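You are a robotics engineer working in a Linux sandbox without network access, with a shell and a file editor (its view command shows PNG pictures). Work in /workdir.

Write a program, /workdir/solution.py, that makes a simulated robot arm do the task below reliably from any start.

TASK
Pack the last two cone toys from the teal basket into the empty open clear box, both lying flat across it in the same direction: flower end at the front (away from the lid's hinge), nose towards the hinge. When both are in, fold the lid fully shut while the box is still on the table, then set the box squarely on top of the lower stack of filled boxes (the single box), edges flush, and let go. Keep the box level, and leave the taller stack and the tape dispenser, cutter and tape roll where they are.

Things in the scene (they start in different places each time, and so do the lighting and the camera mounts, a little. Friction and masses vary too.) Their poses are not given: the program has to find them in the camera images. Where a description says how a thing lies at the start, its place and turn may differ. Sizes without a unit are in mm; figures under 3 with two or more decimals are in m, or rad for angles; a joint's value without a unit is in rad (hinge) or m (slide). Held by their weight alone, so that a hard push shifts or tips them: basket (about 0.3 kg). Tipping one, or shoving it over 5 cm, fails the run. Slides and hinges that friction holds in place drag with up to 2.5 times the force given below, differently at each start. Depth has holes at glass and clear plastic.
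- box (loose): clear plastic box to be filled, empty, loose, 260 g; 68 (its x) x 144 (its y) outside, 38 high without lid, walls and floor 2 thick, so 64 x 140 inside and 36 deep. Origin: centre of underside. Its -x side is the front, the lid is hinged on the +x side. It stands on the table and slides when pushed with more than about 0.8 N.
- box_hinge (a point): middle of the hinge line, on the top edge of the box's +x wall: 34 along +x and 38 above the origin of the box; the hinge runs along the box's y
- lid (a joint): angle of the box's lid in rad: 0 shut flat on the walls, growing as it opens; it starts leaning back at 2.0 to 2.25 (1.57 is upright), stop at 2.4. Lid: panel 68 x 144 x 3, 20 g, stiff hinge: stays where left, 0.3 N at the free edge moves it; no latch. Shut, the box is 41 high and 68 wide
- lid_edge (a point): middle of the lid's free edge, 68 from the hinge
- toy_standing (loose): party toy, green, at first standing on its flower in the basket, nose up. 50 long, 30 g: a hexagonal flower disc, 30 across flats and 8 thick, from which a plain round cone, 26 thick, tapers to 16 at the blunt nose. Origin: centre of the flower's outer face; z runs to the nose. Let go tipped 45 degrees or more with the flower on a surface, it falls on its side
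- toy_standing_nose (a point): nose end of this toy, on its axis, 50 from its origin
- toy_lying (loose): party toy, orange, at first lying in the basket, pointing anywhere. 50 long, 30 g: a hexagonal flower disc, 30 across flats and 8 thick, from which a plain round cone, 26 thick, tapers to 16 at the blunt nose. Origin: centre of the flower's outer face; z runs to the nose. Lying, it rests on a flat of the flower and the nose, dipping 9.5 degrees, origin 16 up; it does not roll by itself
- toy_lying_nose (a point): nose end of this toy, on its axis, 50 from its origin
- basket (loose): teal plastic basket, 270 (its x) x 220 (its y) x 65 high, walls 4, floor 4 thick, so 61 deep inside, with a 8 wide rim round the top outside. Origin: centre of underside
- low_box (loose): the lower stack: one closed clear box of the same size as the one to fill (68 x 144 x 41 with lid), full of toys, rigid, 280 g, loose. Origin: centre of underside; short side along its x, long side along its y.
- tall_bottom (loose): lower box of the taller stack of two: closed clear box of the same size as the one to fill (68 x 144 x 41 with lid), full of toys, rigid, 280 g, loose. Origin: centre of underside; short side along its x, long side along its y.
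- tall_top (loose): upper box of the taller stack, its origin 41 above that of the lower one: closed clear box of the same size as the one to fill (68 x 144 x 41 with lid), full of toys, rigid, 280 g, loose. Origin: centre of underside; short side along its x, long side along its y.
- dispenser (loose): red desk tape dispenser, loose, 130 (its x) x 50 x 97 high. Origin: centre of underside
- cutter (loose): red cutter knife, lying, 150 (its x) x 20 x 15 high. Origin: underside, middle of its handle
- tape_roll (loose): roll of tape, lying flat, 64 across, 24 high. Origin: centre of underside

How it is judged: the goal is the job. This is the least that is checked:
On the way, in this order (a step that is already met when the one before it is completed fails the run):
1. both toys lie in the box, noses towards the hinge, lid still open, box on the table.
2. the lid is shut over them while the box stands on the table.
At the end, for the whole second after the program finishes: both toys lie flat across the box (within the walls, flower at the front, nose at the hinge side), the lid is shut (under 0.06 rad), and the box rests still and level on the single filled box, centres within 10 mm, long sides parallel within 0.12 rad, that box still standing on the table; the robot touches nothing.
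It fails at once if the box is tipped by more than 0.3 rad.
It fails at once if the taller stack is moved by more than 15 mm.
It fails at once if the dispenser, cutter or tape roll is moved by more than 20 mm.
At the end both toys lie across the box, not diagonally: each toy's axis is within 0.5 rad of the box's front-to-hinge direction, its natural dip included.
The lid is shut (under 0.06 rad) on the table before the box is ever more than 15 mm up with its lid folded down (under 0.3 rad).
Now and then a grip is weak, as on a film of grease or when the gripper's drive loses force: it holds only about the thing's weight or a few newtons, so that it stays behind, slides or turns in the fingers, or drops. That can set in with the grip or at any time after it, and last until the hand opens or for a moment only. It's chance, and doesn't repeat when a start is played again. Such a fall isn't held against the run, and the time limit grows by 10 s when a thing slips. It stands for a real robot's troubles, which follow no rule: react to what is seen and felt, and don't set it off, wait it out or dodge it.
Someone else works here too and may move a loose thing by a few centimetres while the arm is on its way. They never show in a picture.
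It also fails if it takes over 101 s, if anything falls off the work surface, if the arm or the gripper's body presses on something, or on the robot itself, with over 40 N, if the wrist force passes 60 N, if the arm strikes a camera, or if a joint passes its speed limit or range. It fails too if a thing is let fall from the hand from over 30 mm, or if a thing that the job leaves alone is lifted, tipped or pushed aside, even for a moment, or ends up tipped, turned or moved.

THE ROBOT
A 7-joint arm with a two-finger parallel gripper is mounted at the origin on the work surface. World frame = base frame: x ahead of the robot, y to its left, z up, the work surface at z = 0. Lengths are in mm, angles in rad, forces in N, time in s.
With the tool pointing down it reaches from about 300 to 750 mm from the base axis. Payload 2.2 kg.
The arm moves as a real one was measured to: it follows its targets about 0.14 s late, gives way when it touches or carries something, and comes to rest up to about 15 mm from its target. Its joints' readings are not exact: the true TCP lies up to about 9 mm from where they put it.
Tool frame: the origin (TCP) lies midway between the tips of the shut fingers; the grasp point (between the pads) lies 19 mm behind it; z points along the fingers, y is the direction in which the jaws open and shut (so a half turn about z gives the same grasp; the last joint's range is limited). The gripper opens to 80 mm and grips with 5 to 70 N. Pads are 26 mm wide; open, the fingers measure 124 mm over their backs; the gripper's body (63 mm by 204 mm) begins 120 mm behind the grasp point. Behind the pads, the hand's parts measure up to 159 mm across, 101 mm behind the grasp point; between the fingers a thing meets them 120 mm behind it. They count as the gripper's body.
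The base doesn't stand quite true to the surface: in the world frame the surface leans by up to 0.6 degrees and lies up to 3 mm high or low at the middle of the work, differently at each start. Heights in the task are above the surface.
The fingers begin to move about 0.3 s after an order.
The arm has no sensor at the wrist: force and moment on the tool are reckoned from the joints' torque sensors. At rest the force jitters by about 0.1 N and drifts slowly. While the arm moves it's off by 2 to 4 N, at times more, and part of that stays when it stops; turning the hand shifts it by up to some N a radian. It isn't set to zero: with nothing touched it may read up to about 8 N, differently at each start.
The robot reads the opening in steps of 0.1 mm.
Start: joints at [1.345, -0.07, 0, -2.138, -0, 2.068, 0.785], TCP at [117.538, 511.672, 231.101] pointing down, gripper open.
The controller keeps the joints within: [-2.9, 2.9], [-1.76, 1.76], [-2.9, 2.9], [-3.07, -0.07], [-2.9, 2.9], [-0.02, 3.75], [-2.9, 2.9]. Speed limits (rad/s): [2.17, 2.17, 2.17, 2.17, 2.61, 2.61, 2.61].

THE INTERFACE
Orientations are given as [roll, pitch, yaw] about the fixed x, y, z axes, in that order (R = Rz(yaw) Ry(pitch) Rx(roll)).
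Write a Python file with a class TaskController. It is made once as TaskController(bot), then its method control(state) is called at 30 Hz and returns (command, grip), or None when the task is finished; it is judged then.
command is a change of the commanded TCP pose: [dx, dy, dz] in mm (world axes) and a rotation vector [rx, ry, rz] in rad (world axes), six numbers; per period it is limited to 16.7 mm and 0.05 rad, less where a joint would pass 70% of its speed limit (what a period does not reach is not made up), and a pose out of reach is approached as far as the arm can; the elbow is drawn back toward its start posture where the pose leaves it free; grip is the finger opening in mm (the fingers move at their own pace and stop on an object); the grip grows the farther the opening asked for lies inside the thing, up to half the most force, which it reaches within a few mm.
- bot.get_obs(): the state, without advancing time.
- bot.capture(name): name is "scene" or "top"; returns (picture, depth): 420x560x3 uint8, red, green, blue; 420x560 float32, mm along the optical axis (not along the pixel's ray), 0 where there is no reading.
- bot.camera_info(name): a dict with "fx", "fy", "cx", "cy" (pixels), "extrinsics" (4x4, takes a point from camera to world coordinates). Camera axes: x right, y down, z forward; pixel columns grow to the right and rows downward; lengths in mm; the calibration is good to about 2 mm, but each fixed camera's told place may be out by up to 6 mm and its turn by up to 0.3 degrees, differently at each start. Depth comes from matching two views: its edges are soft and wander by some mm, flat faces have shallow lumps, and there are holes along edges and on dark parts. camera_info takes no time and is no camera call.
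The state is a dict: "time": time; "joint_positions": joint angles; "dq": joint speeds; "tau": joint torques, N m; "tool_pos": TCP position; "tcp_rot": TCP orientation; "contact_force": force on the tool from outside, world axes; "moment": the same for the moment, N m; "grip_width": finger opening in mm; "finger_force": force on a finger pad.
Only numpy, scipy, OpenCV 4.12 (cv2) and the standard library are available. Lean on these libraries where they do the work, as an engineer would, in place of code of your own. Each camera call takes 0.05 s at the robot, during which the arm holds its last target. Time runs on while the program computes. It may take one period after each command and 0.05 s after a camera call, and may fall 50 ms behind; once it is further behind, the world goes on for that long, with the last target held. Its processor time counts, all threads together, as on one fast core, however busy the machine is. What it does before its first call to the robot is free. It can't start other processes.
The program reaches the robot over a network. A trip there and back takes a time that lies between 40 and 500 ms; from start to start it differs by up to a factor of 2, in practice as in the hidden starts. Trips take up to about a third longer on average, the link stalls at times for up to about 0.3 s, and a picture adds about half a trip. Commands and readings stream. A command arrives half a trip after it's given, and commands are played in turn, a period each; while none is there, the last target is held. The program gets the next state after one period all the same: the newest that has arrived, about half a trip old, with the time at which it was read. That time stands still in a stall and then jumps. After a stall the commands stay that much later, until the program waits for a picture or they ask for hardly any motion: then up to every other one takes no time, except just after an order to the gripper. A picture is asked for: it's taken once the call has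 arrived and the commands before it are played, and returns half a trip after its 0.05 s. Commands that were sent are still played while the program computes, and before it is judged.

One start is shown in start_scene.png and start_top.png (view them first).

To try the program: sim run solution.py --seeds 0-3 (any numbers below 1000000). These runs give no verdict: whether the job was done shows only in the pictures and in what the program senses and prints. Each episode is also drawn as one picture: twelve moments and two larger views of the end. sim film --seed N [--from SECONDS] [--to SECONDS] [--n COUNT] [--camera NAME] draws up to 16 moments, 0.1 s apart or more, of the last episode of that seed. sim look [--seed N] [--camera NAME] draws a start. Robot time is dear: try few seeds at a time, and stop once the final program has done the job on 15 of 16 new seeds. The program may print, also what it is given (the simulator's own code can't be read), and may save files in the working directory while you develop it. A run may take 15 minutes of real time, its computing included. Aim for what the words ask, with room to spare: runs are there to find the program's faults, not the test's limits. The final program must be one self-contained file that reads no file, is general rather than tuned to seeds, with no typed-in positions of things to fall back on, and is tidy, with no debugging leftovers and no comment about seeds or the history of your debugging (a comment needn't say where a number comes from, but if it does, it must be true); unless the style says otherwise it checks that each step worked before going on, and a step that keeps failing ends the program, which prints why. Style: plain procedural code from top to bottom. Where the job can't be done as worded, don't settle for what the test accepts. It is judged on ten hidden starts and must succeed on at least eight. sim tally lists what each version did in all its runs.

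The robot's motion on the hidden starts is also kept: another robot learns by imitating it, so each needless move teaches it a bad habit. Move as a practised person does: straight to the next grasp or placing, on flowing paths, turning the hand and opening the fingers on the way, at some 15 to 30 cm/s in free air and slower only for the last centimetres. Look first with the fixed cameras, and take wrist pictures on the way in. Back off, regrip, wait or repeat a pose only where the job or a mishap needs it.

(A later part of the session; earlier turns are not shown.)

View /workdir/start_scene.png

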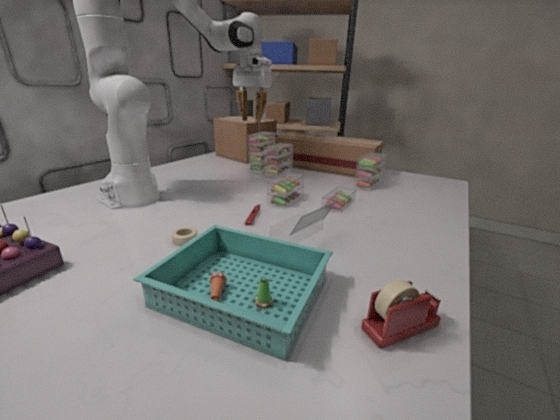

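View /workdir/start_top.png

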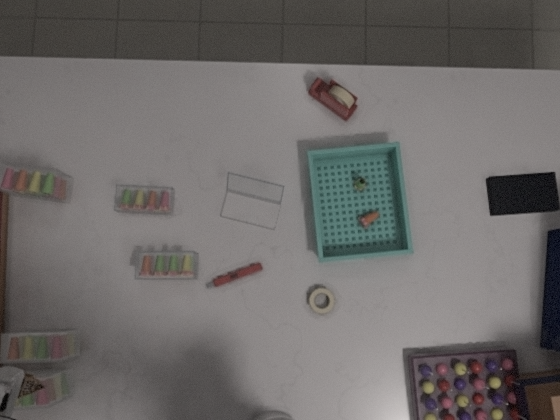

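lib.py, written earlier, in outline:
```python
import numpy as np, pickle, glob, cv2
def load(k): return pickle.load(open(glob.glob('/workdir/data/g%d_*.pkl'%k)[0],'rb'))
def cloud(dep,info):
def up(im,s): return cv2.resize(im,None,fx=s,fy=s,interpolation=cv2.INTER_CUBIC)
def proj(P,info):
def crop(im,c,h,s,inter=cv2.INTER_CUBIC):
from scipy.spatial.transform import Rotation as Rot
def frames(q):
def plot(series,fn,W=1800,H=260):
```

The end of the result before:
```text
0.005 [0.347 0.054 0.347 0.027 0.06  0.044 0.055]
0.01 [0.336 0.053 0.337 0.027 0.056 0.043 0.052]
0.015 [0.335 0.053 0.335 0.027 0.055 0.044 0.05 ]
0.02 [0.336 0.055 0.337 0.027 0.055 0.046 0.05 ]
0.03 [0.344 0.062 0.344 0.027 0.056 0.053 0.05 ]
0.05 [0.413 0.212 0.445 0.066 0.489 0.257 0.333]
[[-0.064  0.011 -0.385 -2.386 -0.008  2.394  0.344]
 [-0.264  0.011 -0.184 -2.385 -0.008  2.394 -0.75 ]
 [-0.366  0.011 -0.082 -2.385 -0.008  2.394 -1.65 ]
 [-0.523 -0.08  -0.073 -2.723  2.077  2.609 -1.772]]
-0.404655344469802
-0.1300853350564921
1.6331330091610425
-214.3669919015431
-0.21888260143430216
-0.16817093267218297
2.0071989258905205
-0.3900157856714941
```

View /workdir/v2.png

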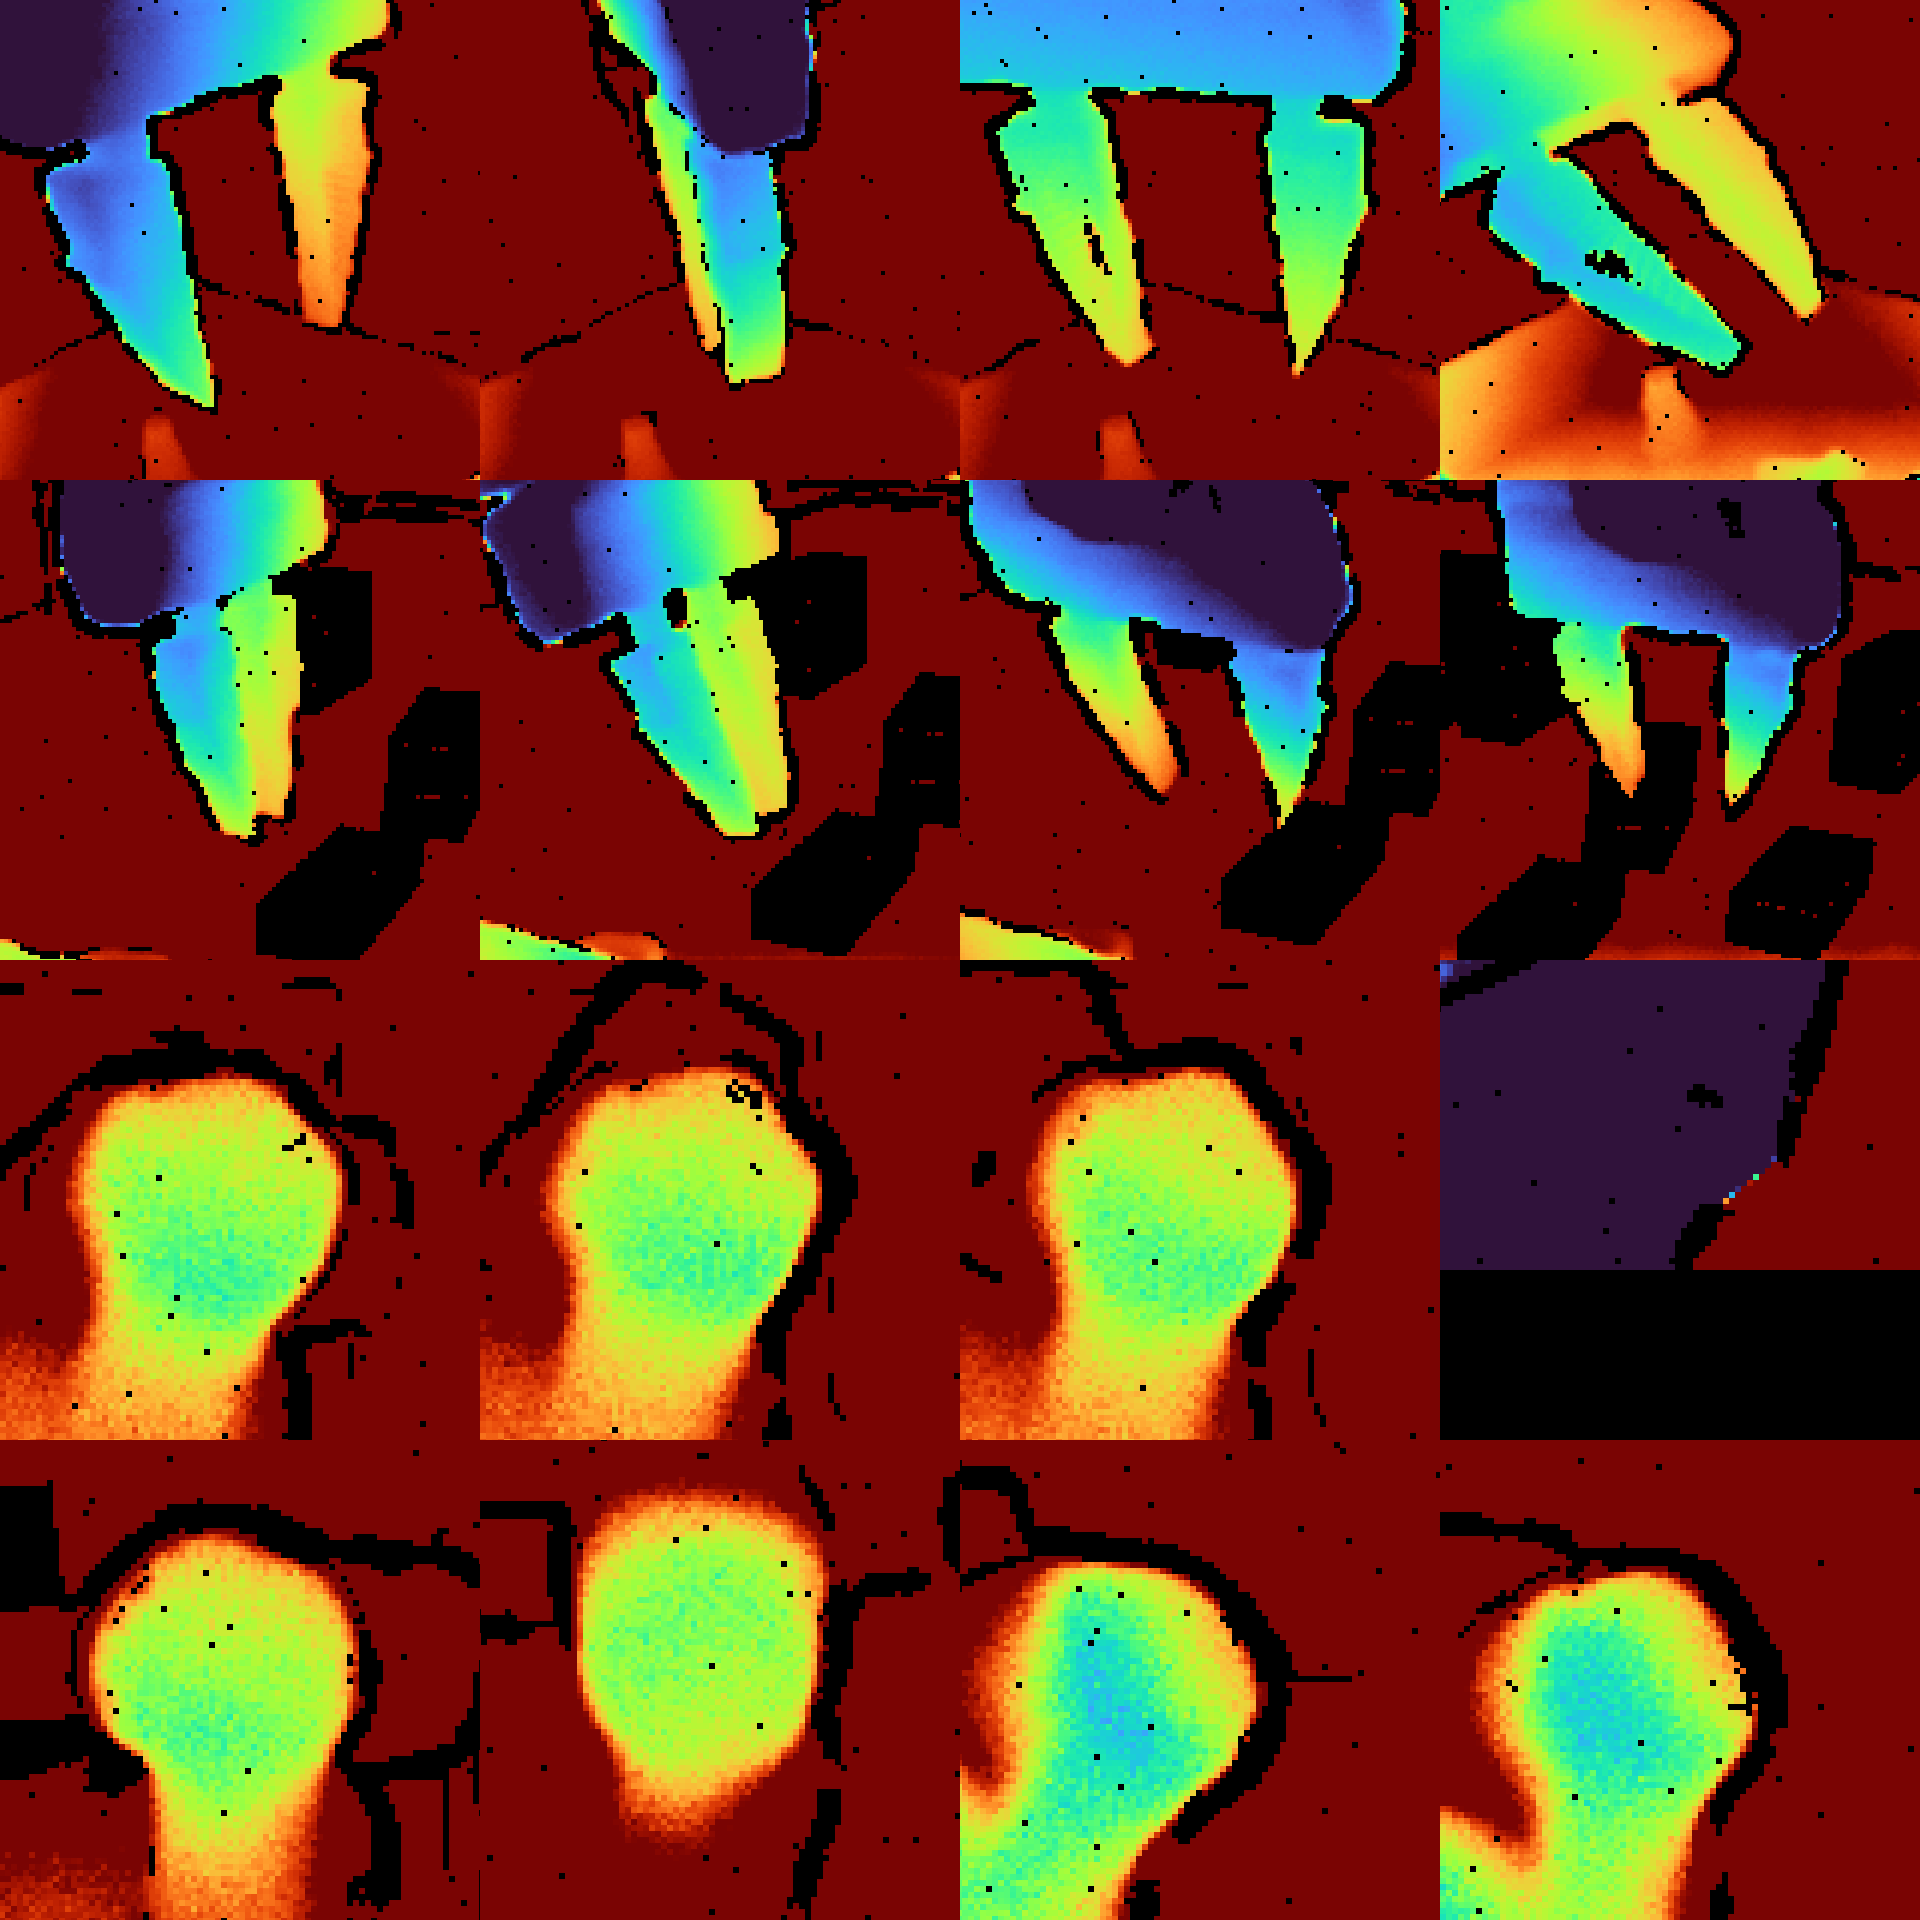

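```bash
cd /workdir; cat > a2.py <<'E'
from lib import *
from scipy.optimize import least_squares
log,pics,info=pickle.load(open('ex1.pkl','rb'))
N=432
t=np.array([l[0]['time'] for l in log]);Q=np.array([l[0]['joint_positions'] for l in log])
def sim(g,W):
    q=Q[0].copy();o=[]
    for l in log[:N]:
        T,J=fkj(q);Ji=np.linalg.pinv(J);q=q+(np.eye(7)-Ji@J)@((Q[0]-q)*W)*g
        for i in range(2):
            T,J=fkj(q);q=q+np.linalg.pinv(J)@np.r_[l[1]-T[:3,3],Rot.from_matrix(Rot.from_rotvec(l[2]).as_matrix()@T[:3,:3].T).as_rotvec()]
        o.append(q)
    return np.array(o)
for W in ([0,0,1,0,0,0,0],[0,1,1,1,1,1,0],[0,1,1,1,0,0,0]):
  for g in (.01,.02,.03,.05):
    C=sim(g,np.array(W));print(W,g,(Q[9:N]-C[:-9]).std(0).round(3))
C=sim(.02,np.array([0,0,1,0,0,0,0]))
plot([(t[:N],np.c_[Q[:N,[0,2]],C[:,[0,2]]])]+[(t[9:N],np.c_[(C[:-9]-Q[9:N])[:,j],np.sign(np.gradient(C[:-9,j]).round(4))*.004]) for j in (1,3,4,5,6)],'v.png')
# error in joint space
E=[];V=[]
for i in range(9,N):
    l=log[i-9];T,J=fkj(Q[i]);E.append(np.r_[l[1]-T[:3,3],Rot.from_matrix(Rot.from_rotvec(l[2]).as_matrix()@T[:3,:3].T).as_rotvec()])
for i in (200,262,335,430):
    T,J=fkj(Q[i]);print((np.linalg.pinv(J)@E[i-9]).round(4))
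E
python3 a2.py
python3 -c "
from lib import *
o=[]
for k in (0,2,8):
  d=load(k);r=[]
  for n in ('top','scene'):
    im,dep=d[n][0];P=cloud(dep,d[n+'_info']);tb=(abs(P[...,2])<10)&(dep>0)
    f=cv2.GaussianBlur(im.astype('f4'),(0,0),.7);f/=np.median(f[tb],0)
    s=f.sum(2)+.15;a=(f[...,0]-f[...,1])/s;b=(f[...,1]-f[...,2])/s
    sl=(slice(120,340),slice(100,450)) if n=='top' else (slice(150,370),slice(60,410))
    r.append(np.vstack([im[sl][...,::-1],np.dstack([np.clip(np.maximum(a,b)/.15*255,0,255),np.clip(b/.15*255,0,255),np.clip(a/.15*255,0,255)]).astype('uint8')[sl]]))
  o.append(np.hstack(r))
cv2.imwrite('v2.png',up(np.vstack(o[:2]),2.5))
"
```

View /workdir/v2.png

View /workdir/v.png

```text
[0, 0, 1, 0, 0, 0, 0] 0.01 [0.119 0.032 0.12  0.027 0.031 0.01  0.028]
[0, 0, 1, 0, 0, 0, 0] 0.02 [0.027 0.032 0.028 0.027 0.017 0.007 0.019]
[0, 0, 1, 0, 0, 0, 0] 0.03 [0.026 0.033 0.025 0.027 0.013 0.008 0.018]
[0, 0, 1, 0, 0, 0, 0] 0.05 [0.077 0.035 0.077 0.026 0.022 0.009 0.023]
[0, 1, 1, 1, 1, 1, 0] 0.01 [0.101 0.032 0.102 0.027 0.024 0.009 0.024]
[0, 1, 1, 1, 1, 1, 0] 0.02 [0.015 0.033 0.015 0.026 0.015 0.008 0.019]
[0, 1, 1, 1, 1, 1, 0] 0.03 [0.047 0.035 0.046 0.026 0.02  0.009 0.023]
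[0, 1, 1, 1, 1, 1, 0] 0.05 [0.096 0.037 0.095 0.026 0.035 0.011 0.033]
[0, 1, 1, 1, 0, 0, 0] 0.01 [0.112 0.032 0.113 0.027 0.028 0.01  0.026]
[0, 1, 1, 1, 0, 0, 0] 0.02 [0.019 0.032 0.019 0.027 0.015 0.007 0.019]
[0, 1, 1, 1, 0, 0, 0] 0.03 [0.032 0.034 0.03  0.026 0.015 0.008 0.019]
[0, 1, 1, 1, 0, 0, 0] 0.05 [0.083 0.036 0.083 0.026 0.026 0.01  0.027]
[-0.0033  0.0165 -0.0025  0.0205  0.0233 -0.0034 -0.0246]
[-0.0035  0.0148 -0.0029  0.0201  0.0148 -0.0034 -0.0241]
[-0.0034  0.0145 -0.003   0.02    0.0108 -0.0035 -0.0219]
[-0.0033 -0.0376 -0.0022 -0.0232  0.023   0.0003 -0.0202]
```

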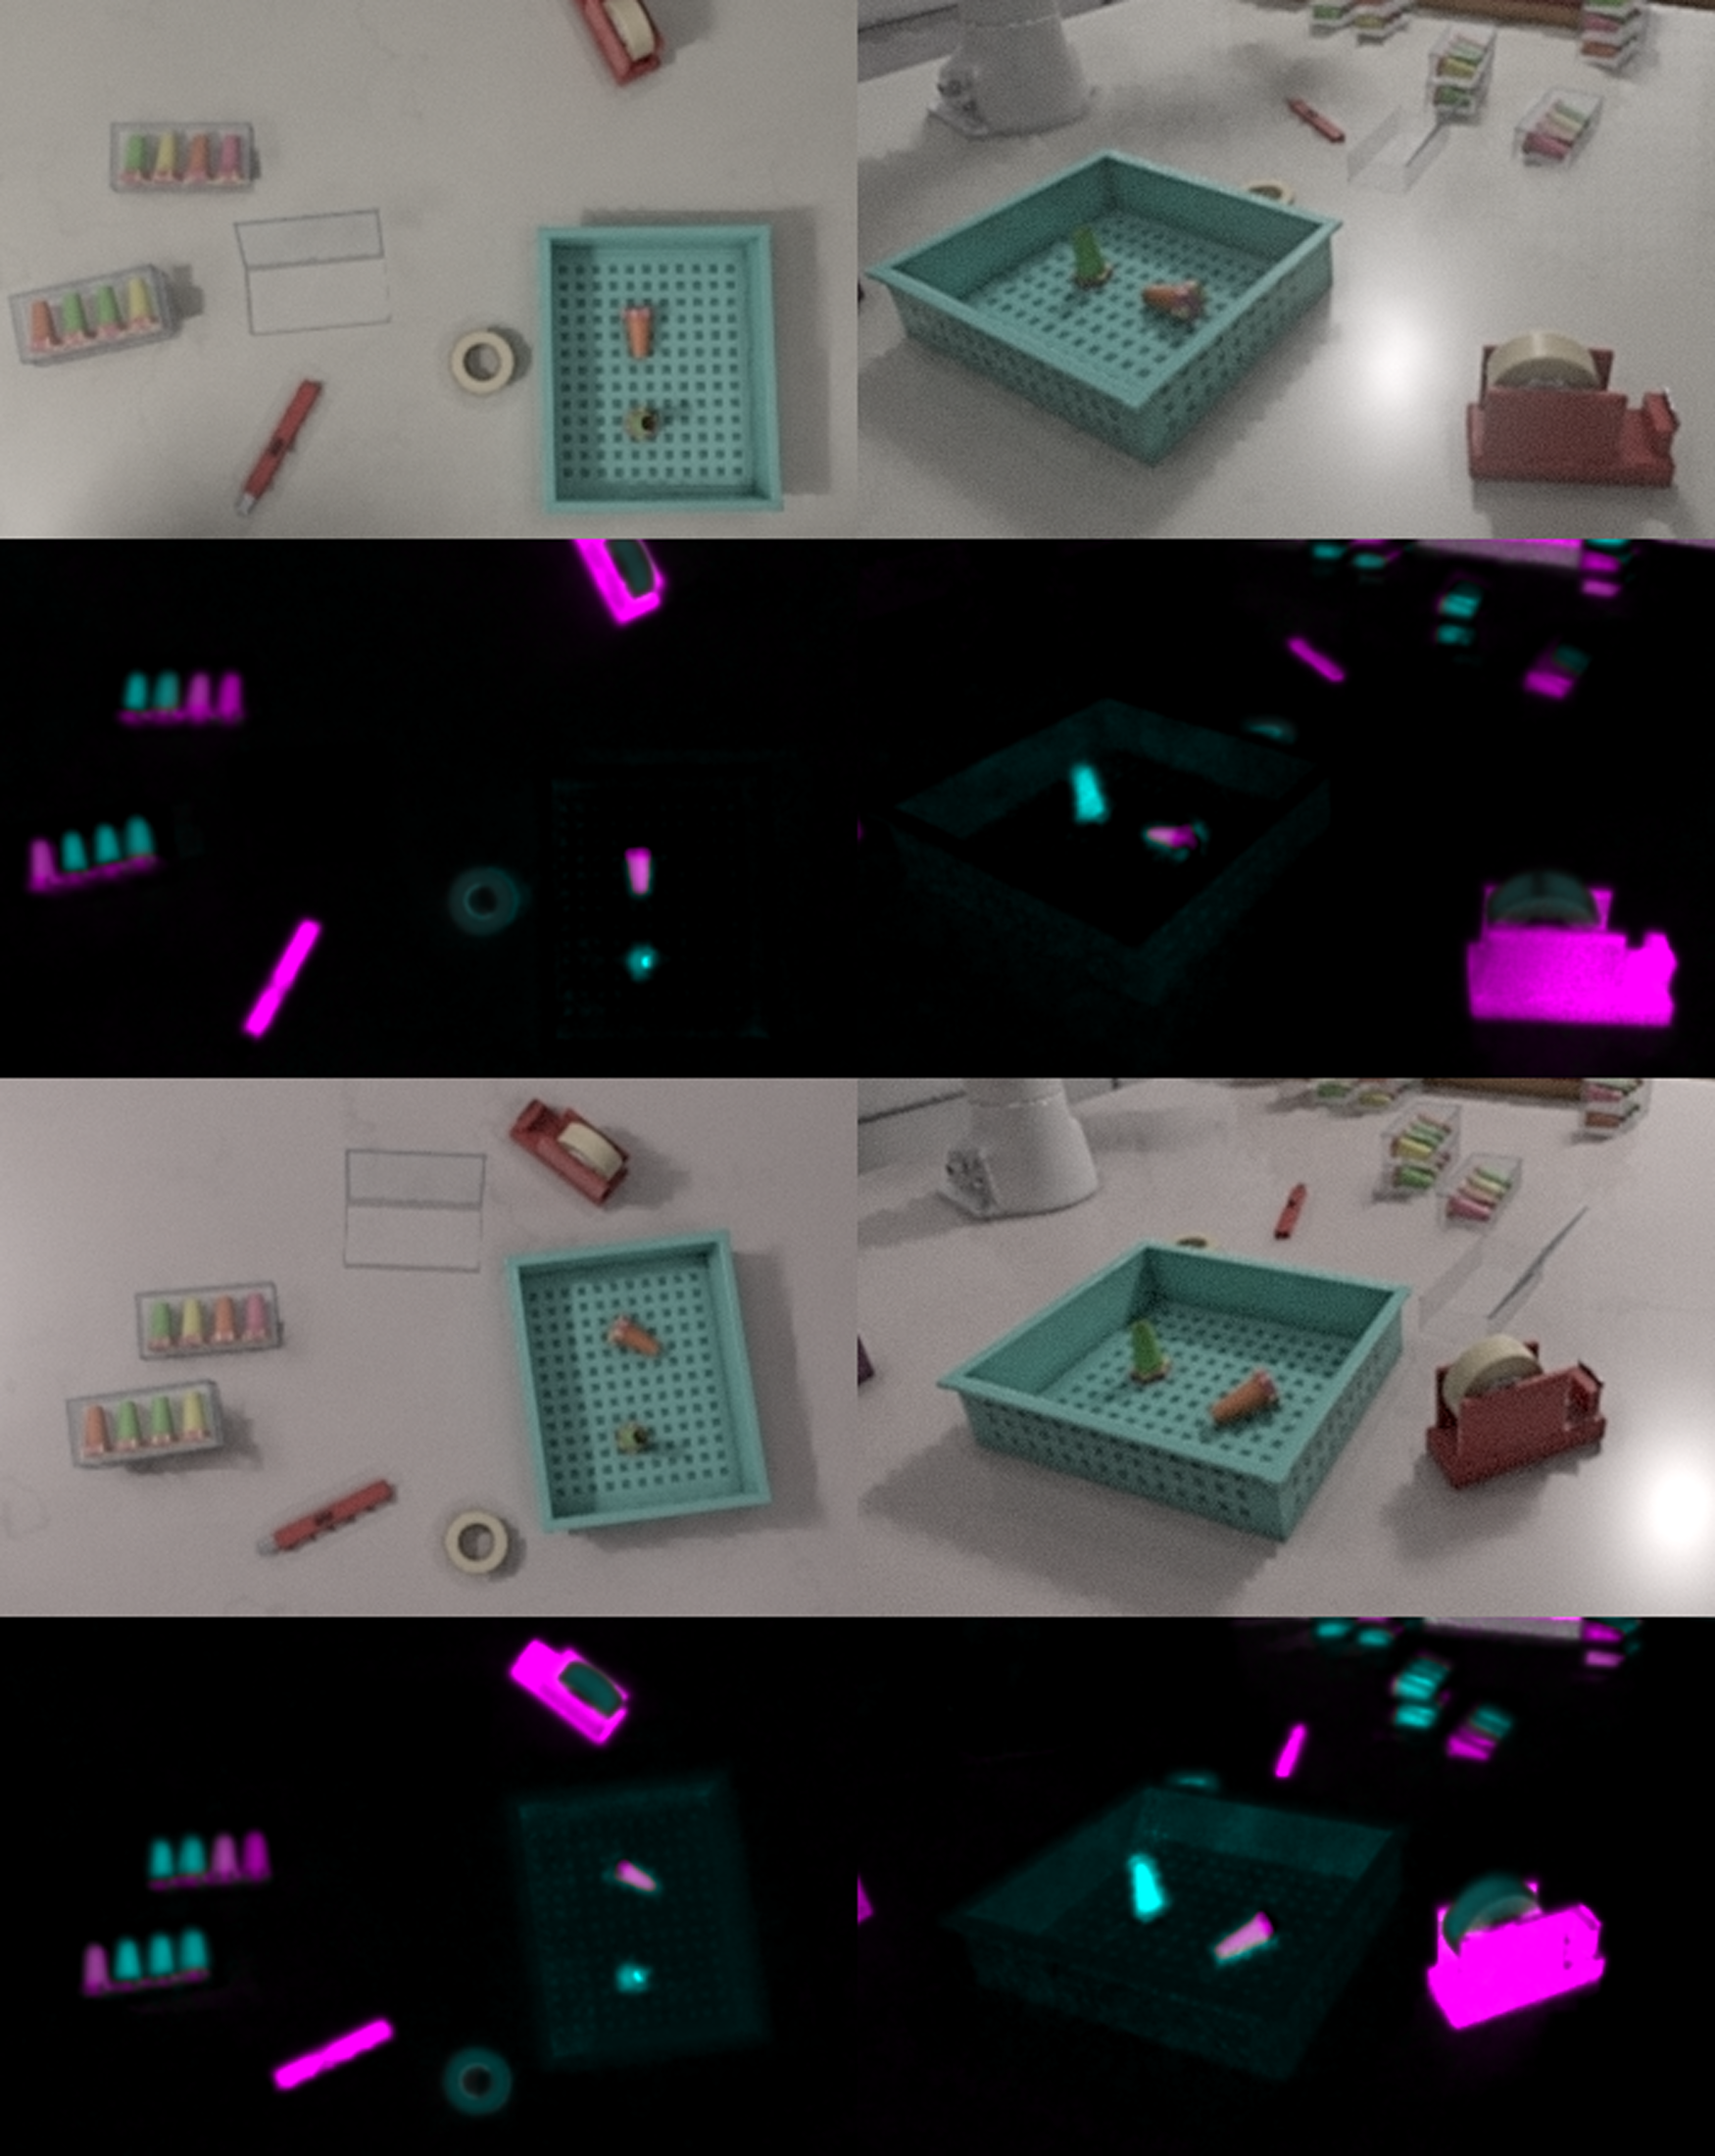

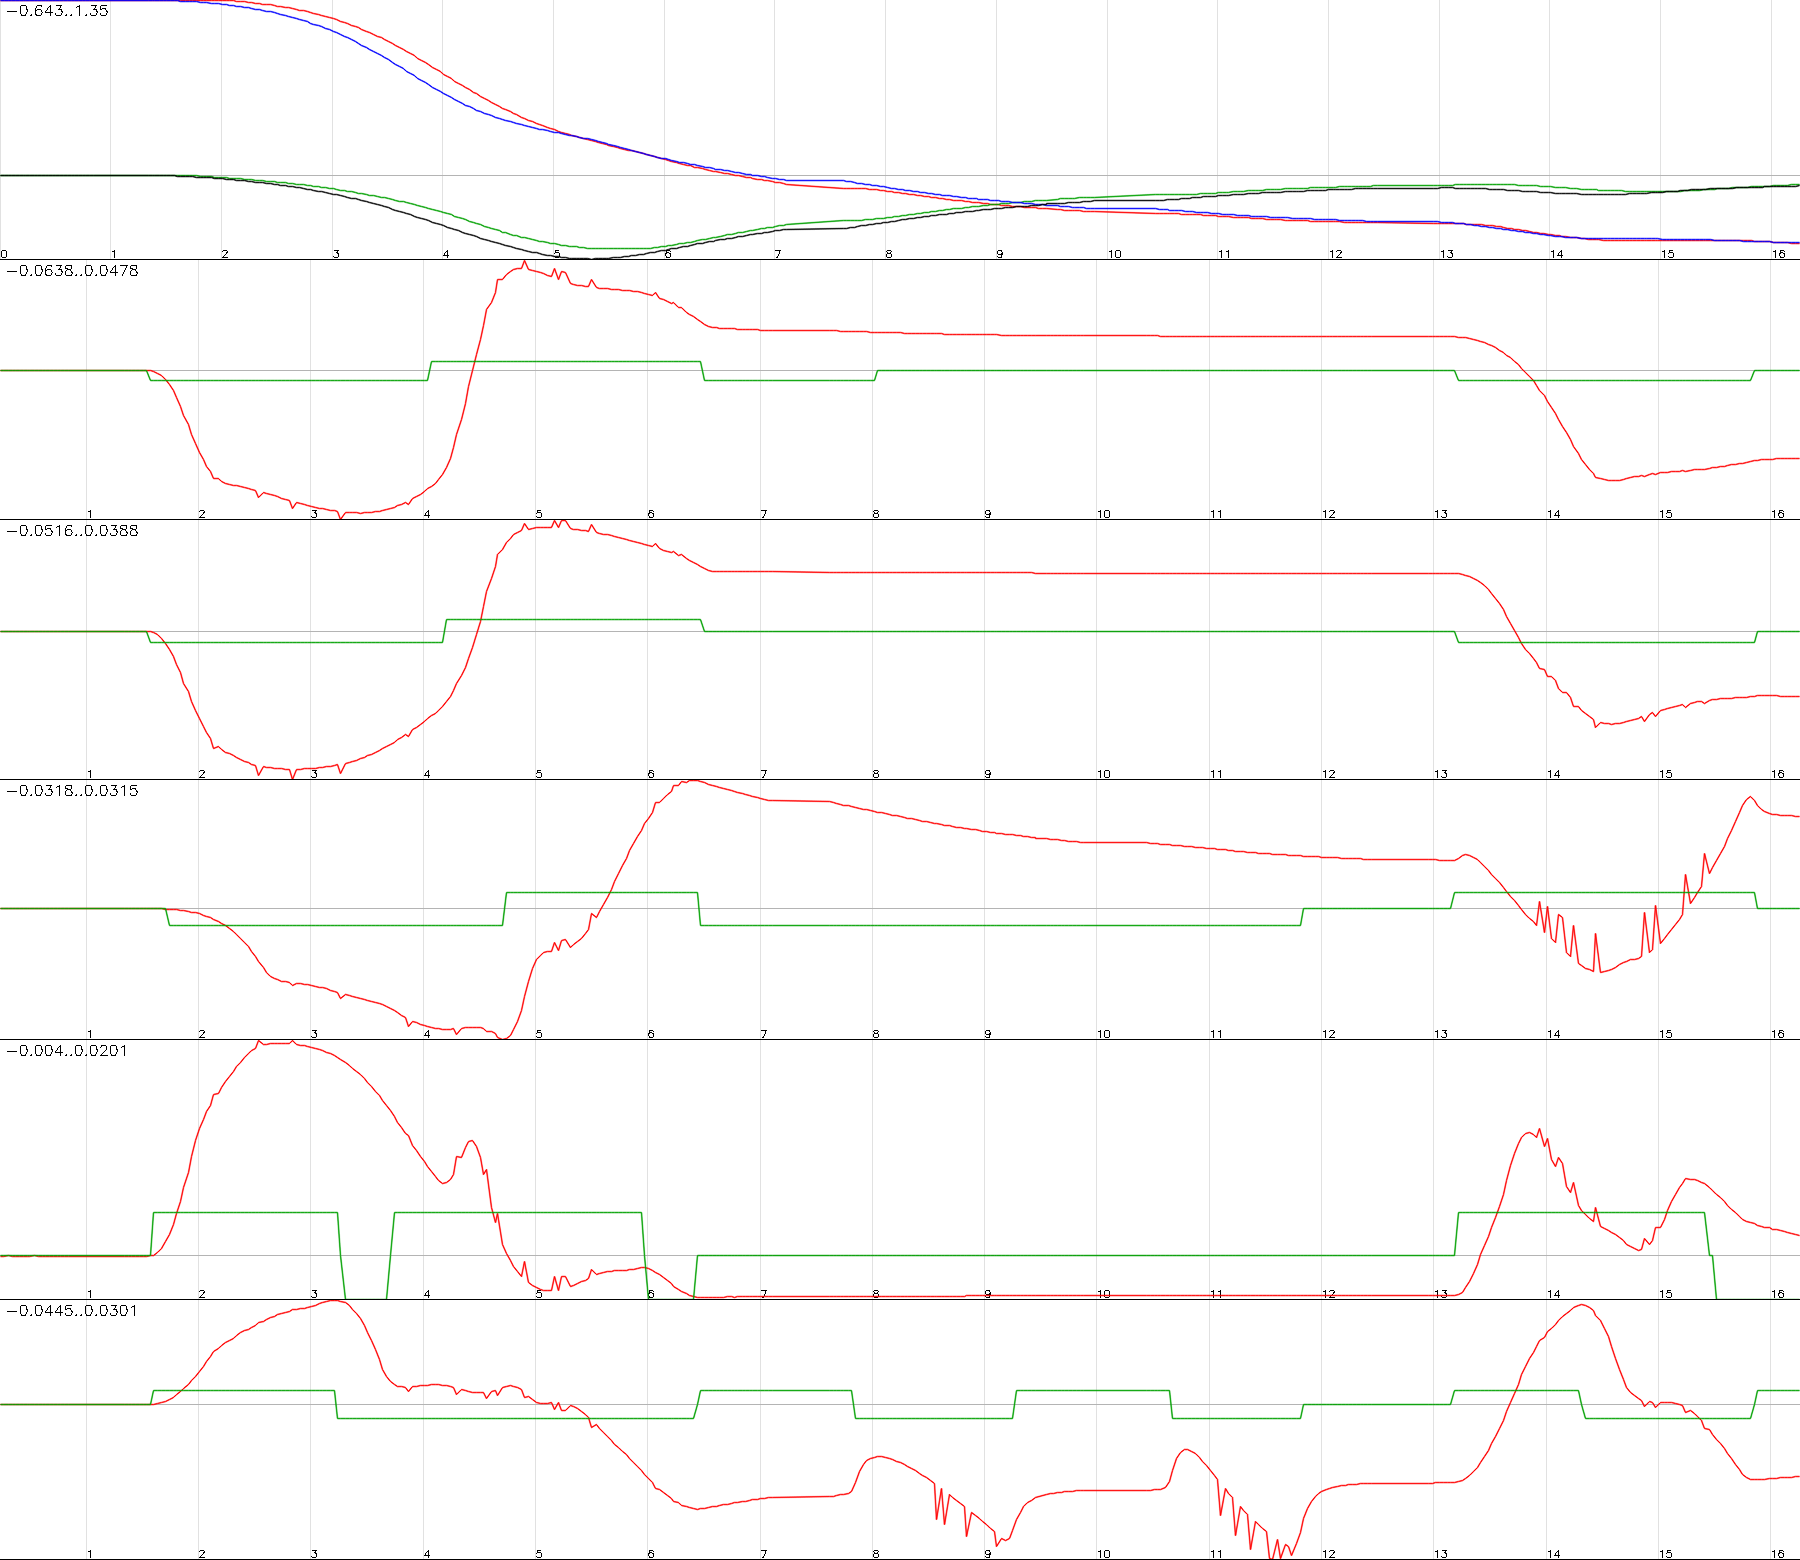

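```bash
cd /workdir; cat > a3.py <<'E'
from lib import *
from scipy.optimize import least_squares
log,pics,info=pickle.load(open('ex1.pkl','rb'))
N=432
t=np.array([l[0]['time'] for l in log]);Q=np.array([l[0]['joint_positions'] for l in log]);DQ=np.array([l[0]['dq'] for l in log])
q=Q[0].copy();o=[];W=np.array([0,1,1,1,1,1,0])
for l in log[:N]:
    T,J=fkj(q);Ji=np.linalg.pinv(J);q=q+(np.eye(7)-Ji@J)@((Q[0]-q)*W)*.022
    for i in range(2):
        T,J=fkj(q);q=q+np.linalg.pinv(J)@np.r_[l[1]-T[:3,3],Rot.from_matrix(Rot.from_rotvec(l[2]).as_matrix()@T[:3,:3].T).as_rotvec()]
    o.append(q)
C=np.array(o)
Kq=np.diag([40,30,50,25,35,25,10.]);o=[]
for kx,kr,off in ((750,15,.2053),(750,15,0),(400,15,.2053),(1500,30,.2053)):
  tau=[]
  for i in range(9,N):
    T,J=fkj(Q[i]);l=log[i-9];e=np.r_[l[1]-T[:3,3],Rot.from_matrix(Rot.from_rotvec(l[2]).as_matrix()@T[:3,:3].T).as_rotvec()]
    dq=np.linalg.pinv(J)@e;J=J.copy();J[:3]/=1000;J[:3]+=np.cross(J[3:].T,-off*T[:3,2]).T
    tau.append((Kq+J.T@np.diag([kx]*3+[kr]*3)@J)@dq)
  o.append((t[9:N],np.array(tau)))
o.append((t[9:N],DQ[9:N].clip(-.2,.2)))
plot(o,'v.png',H=330)
E
python3 a3.py
```

View /workdir/v.png

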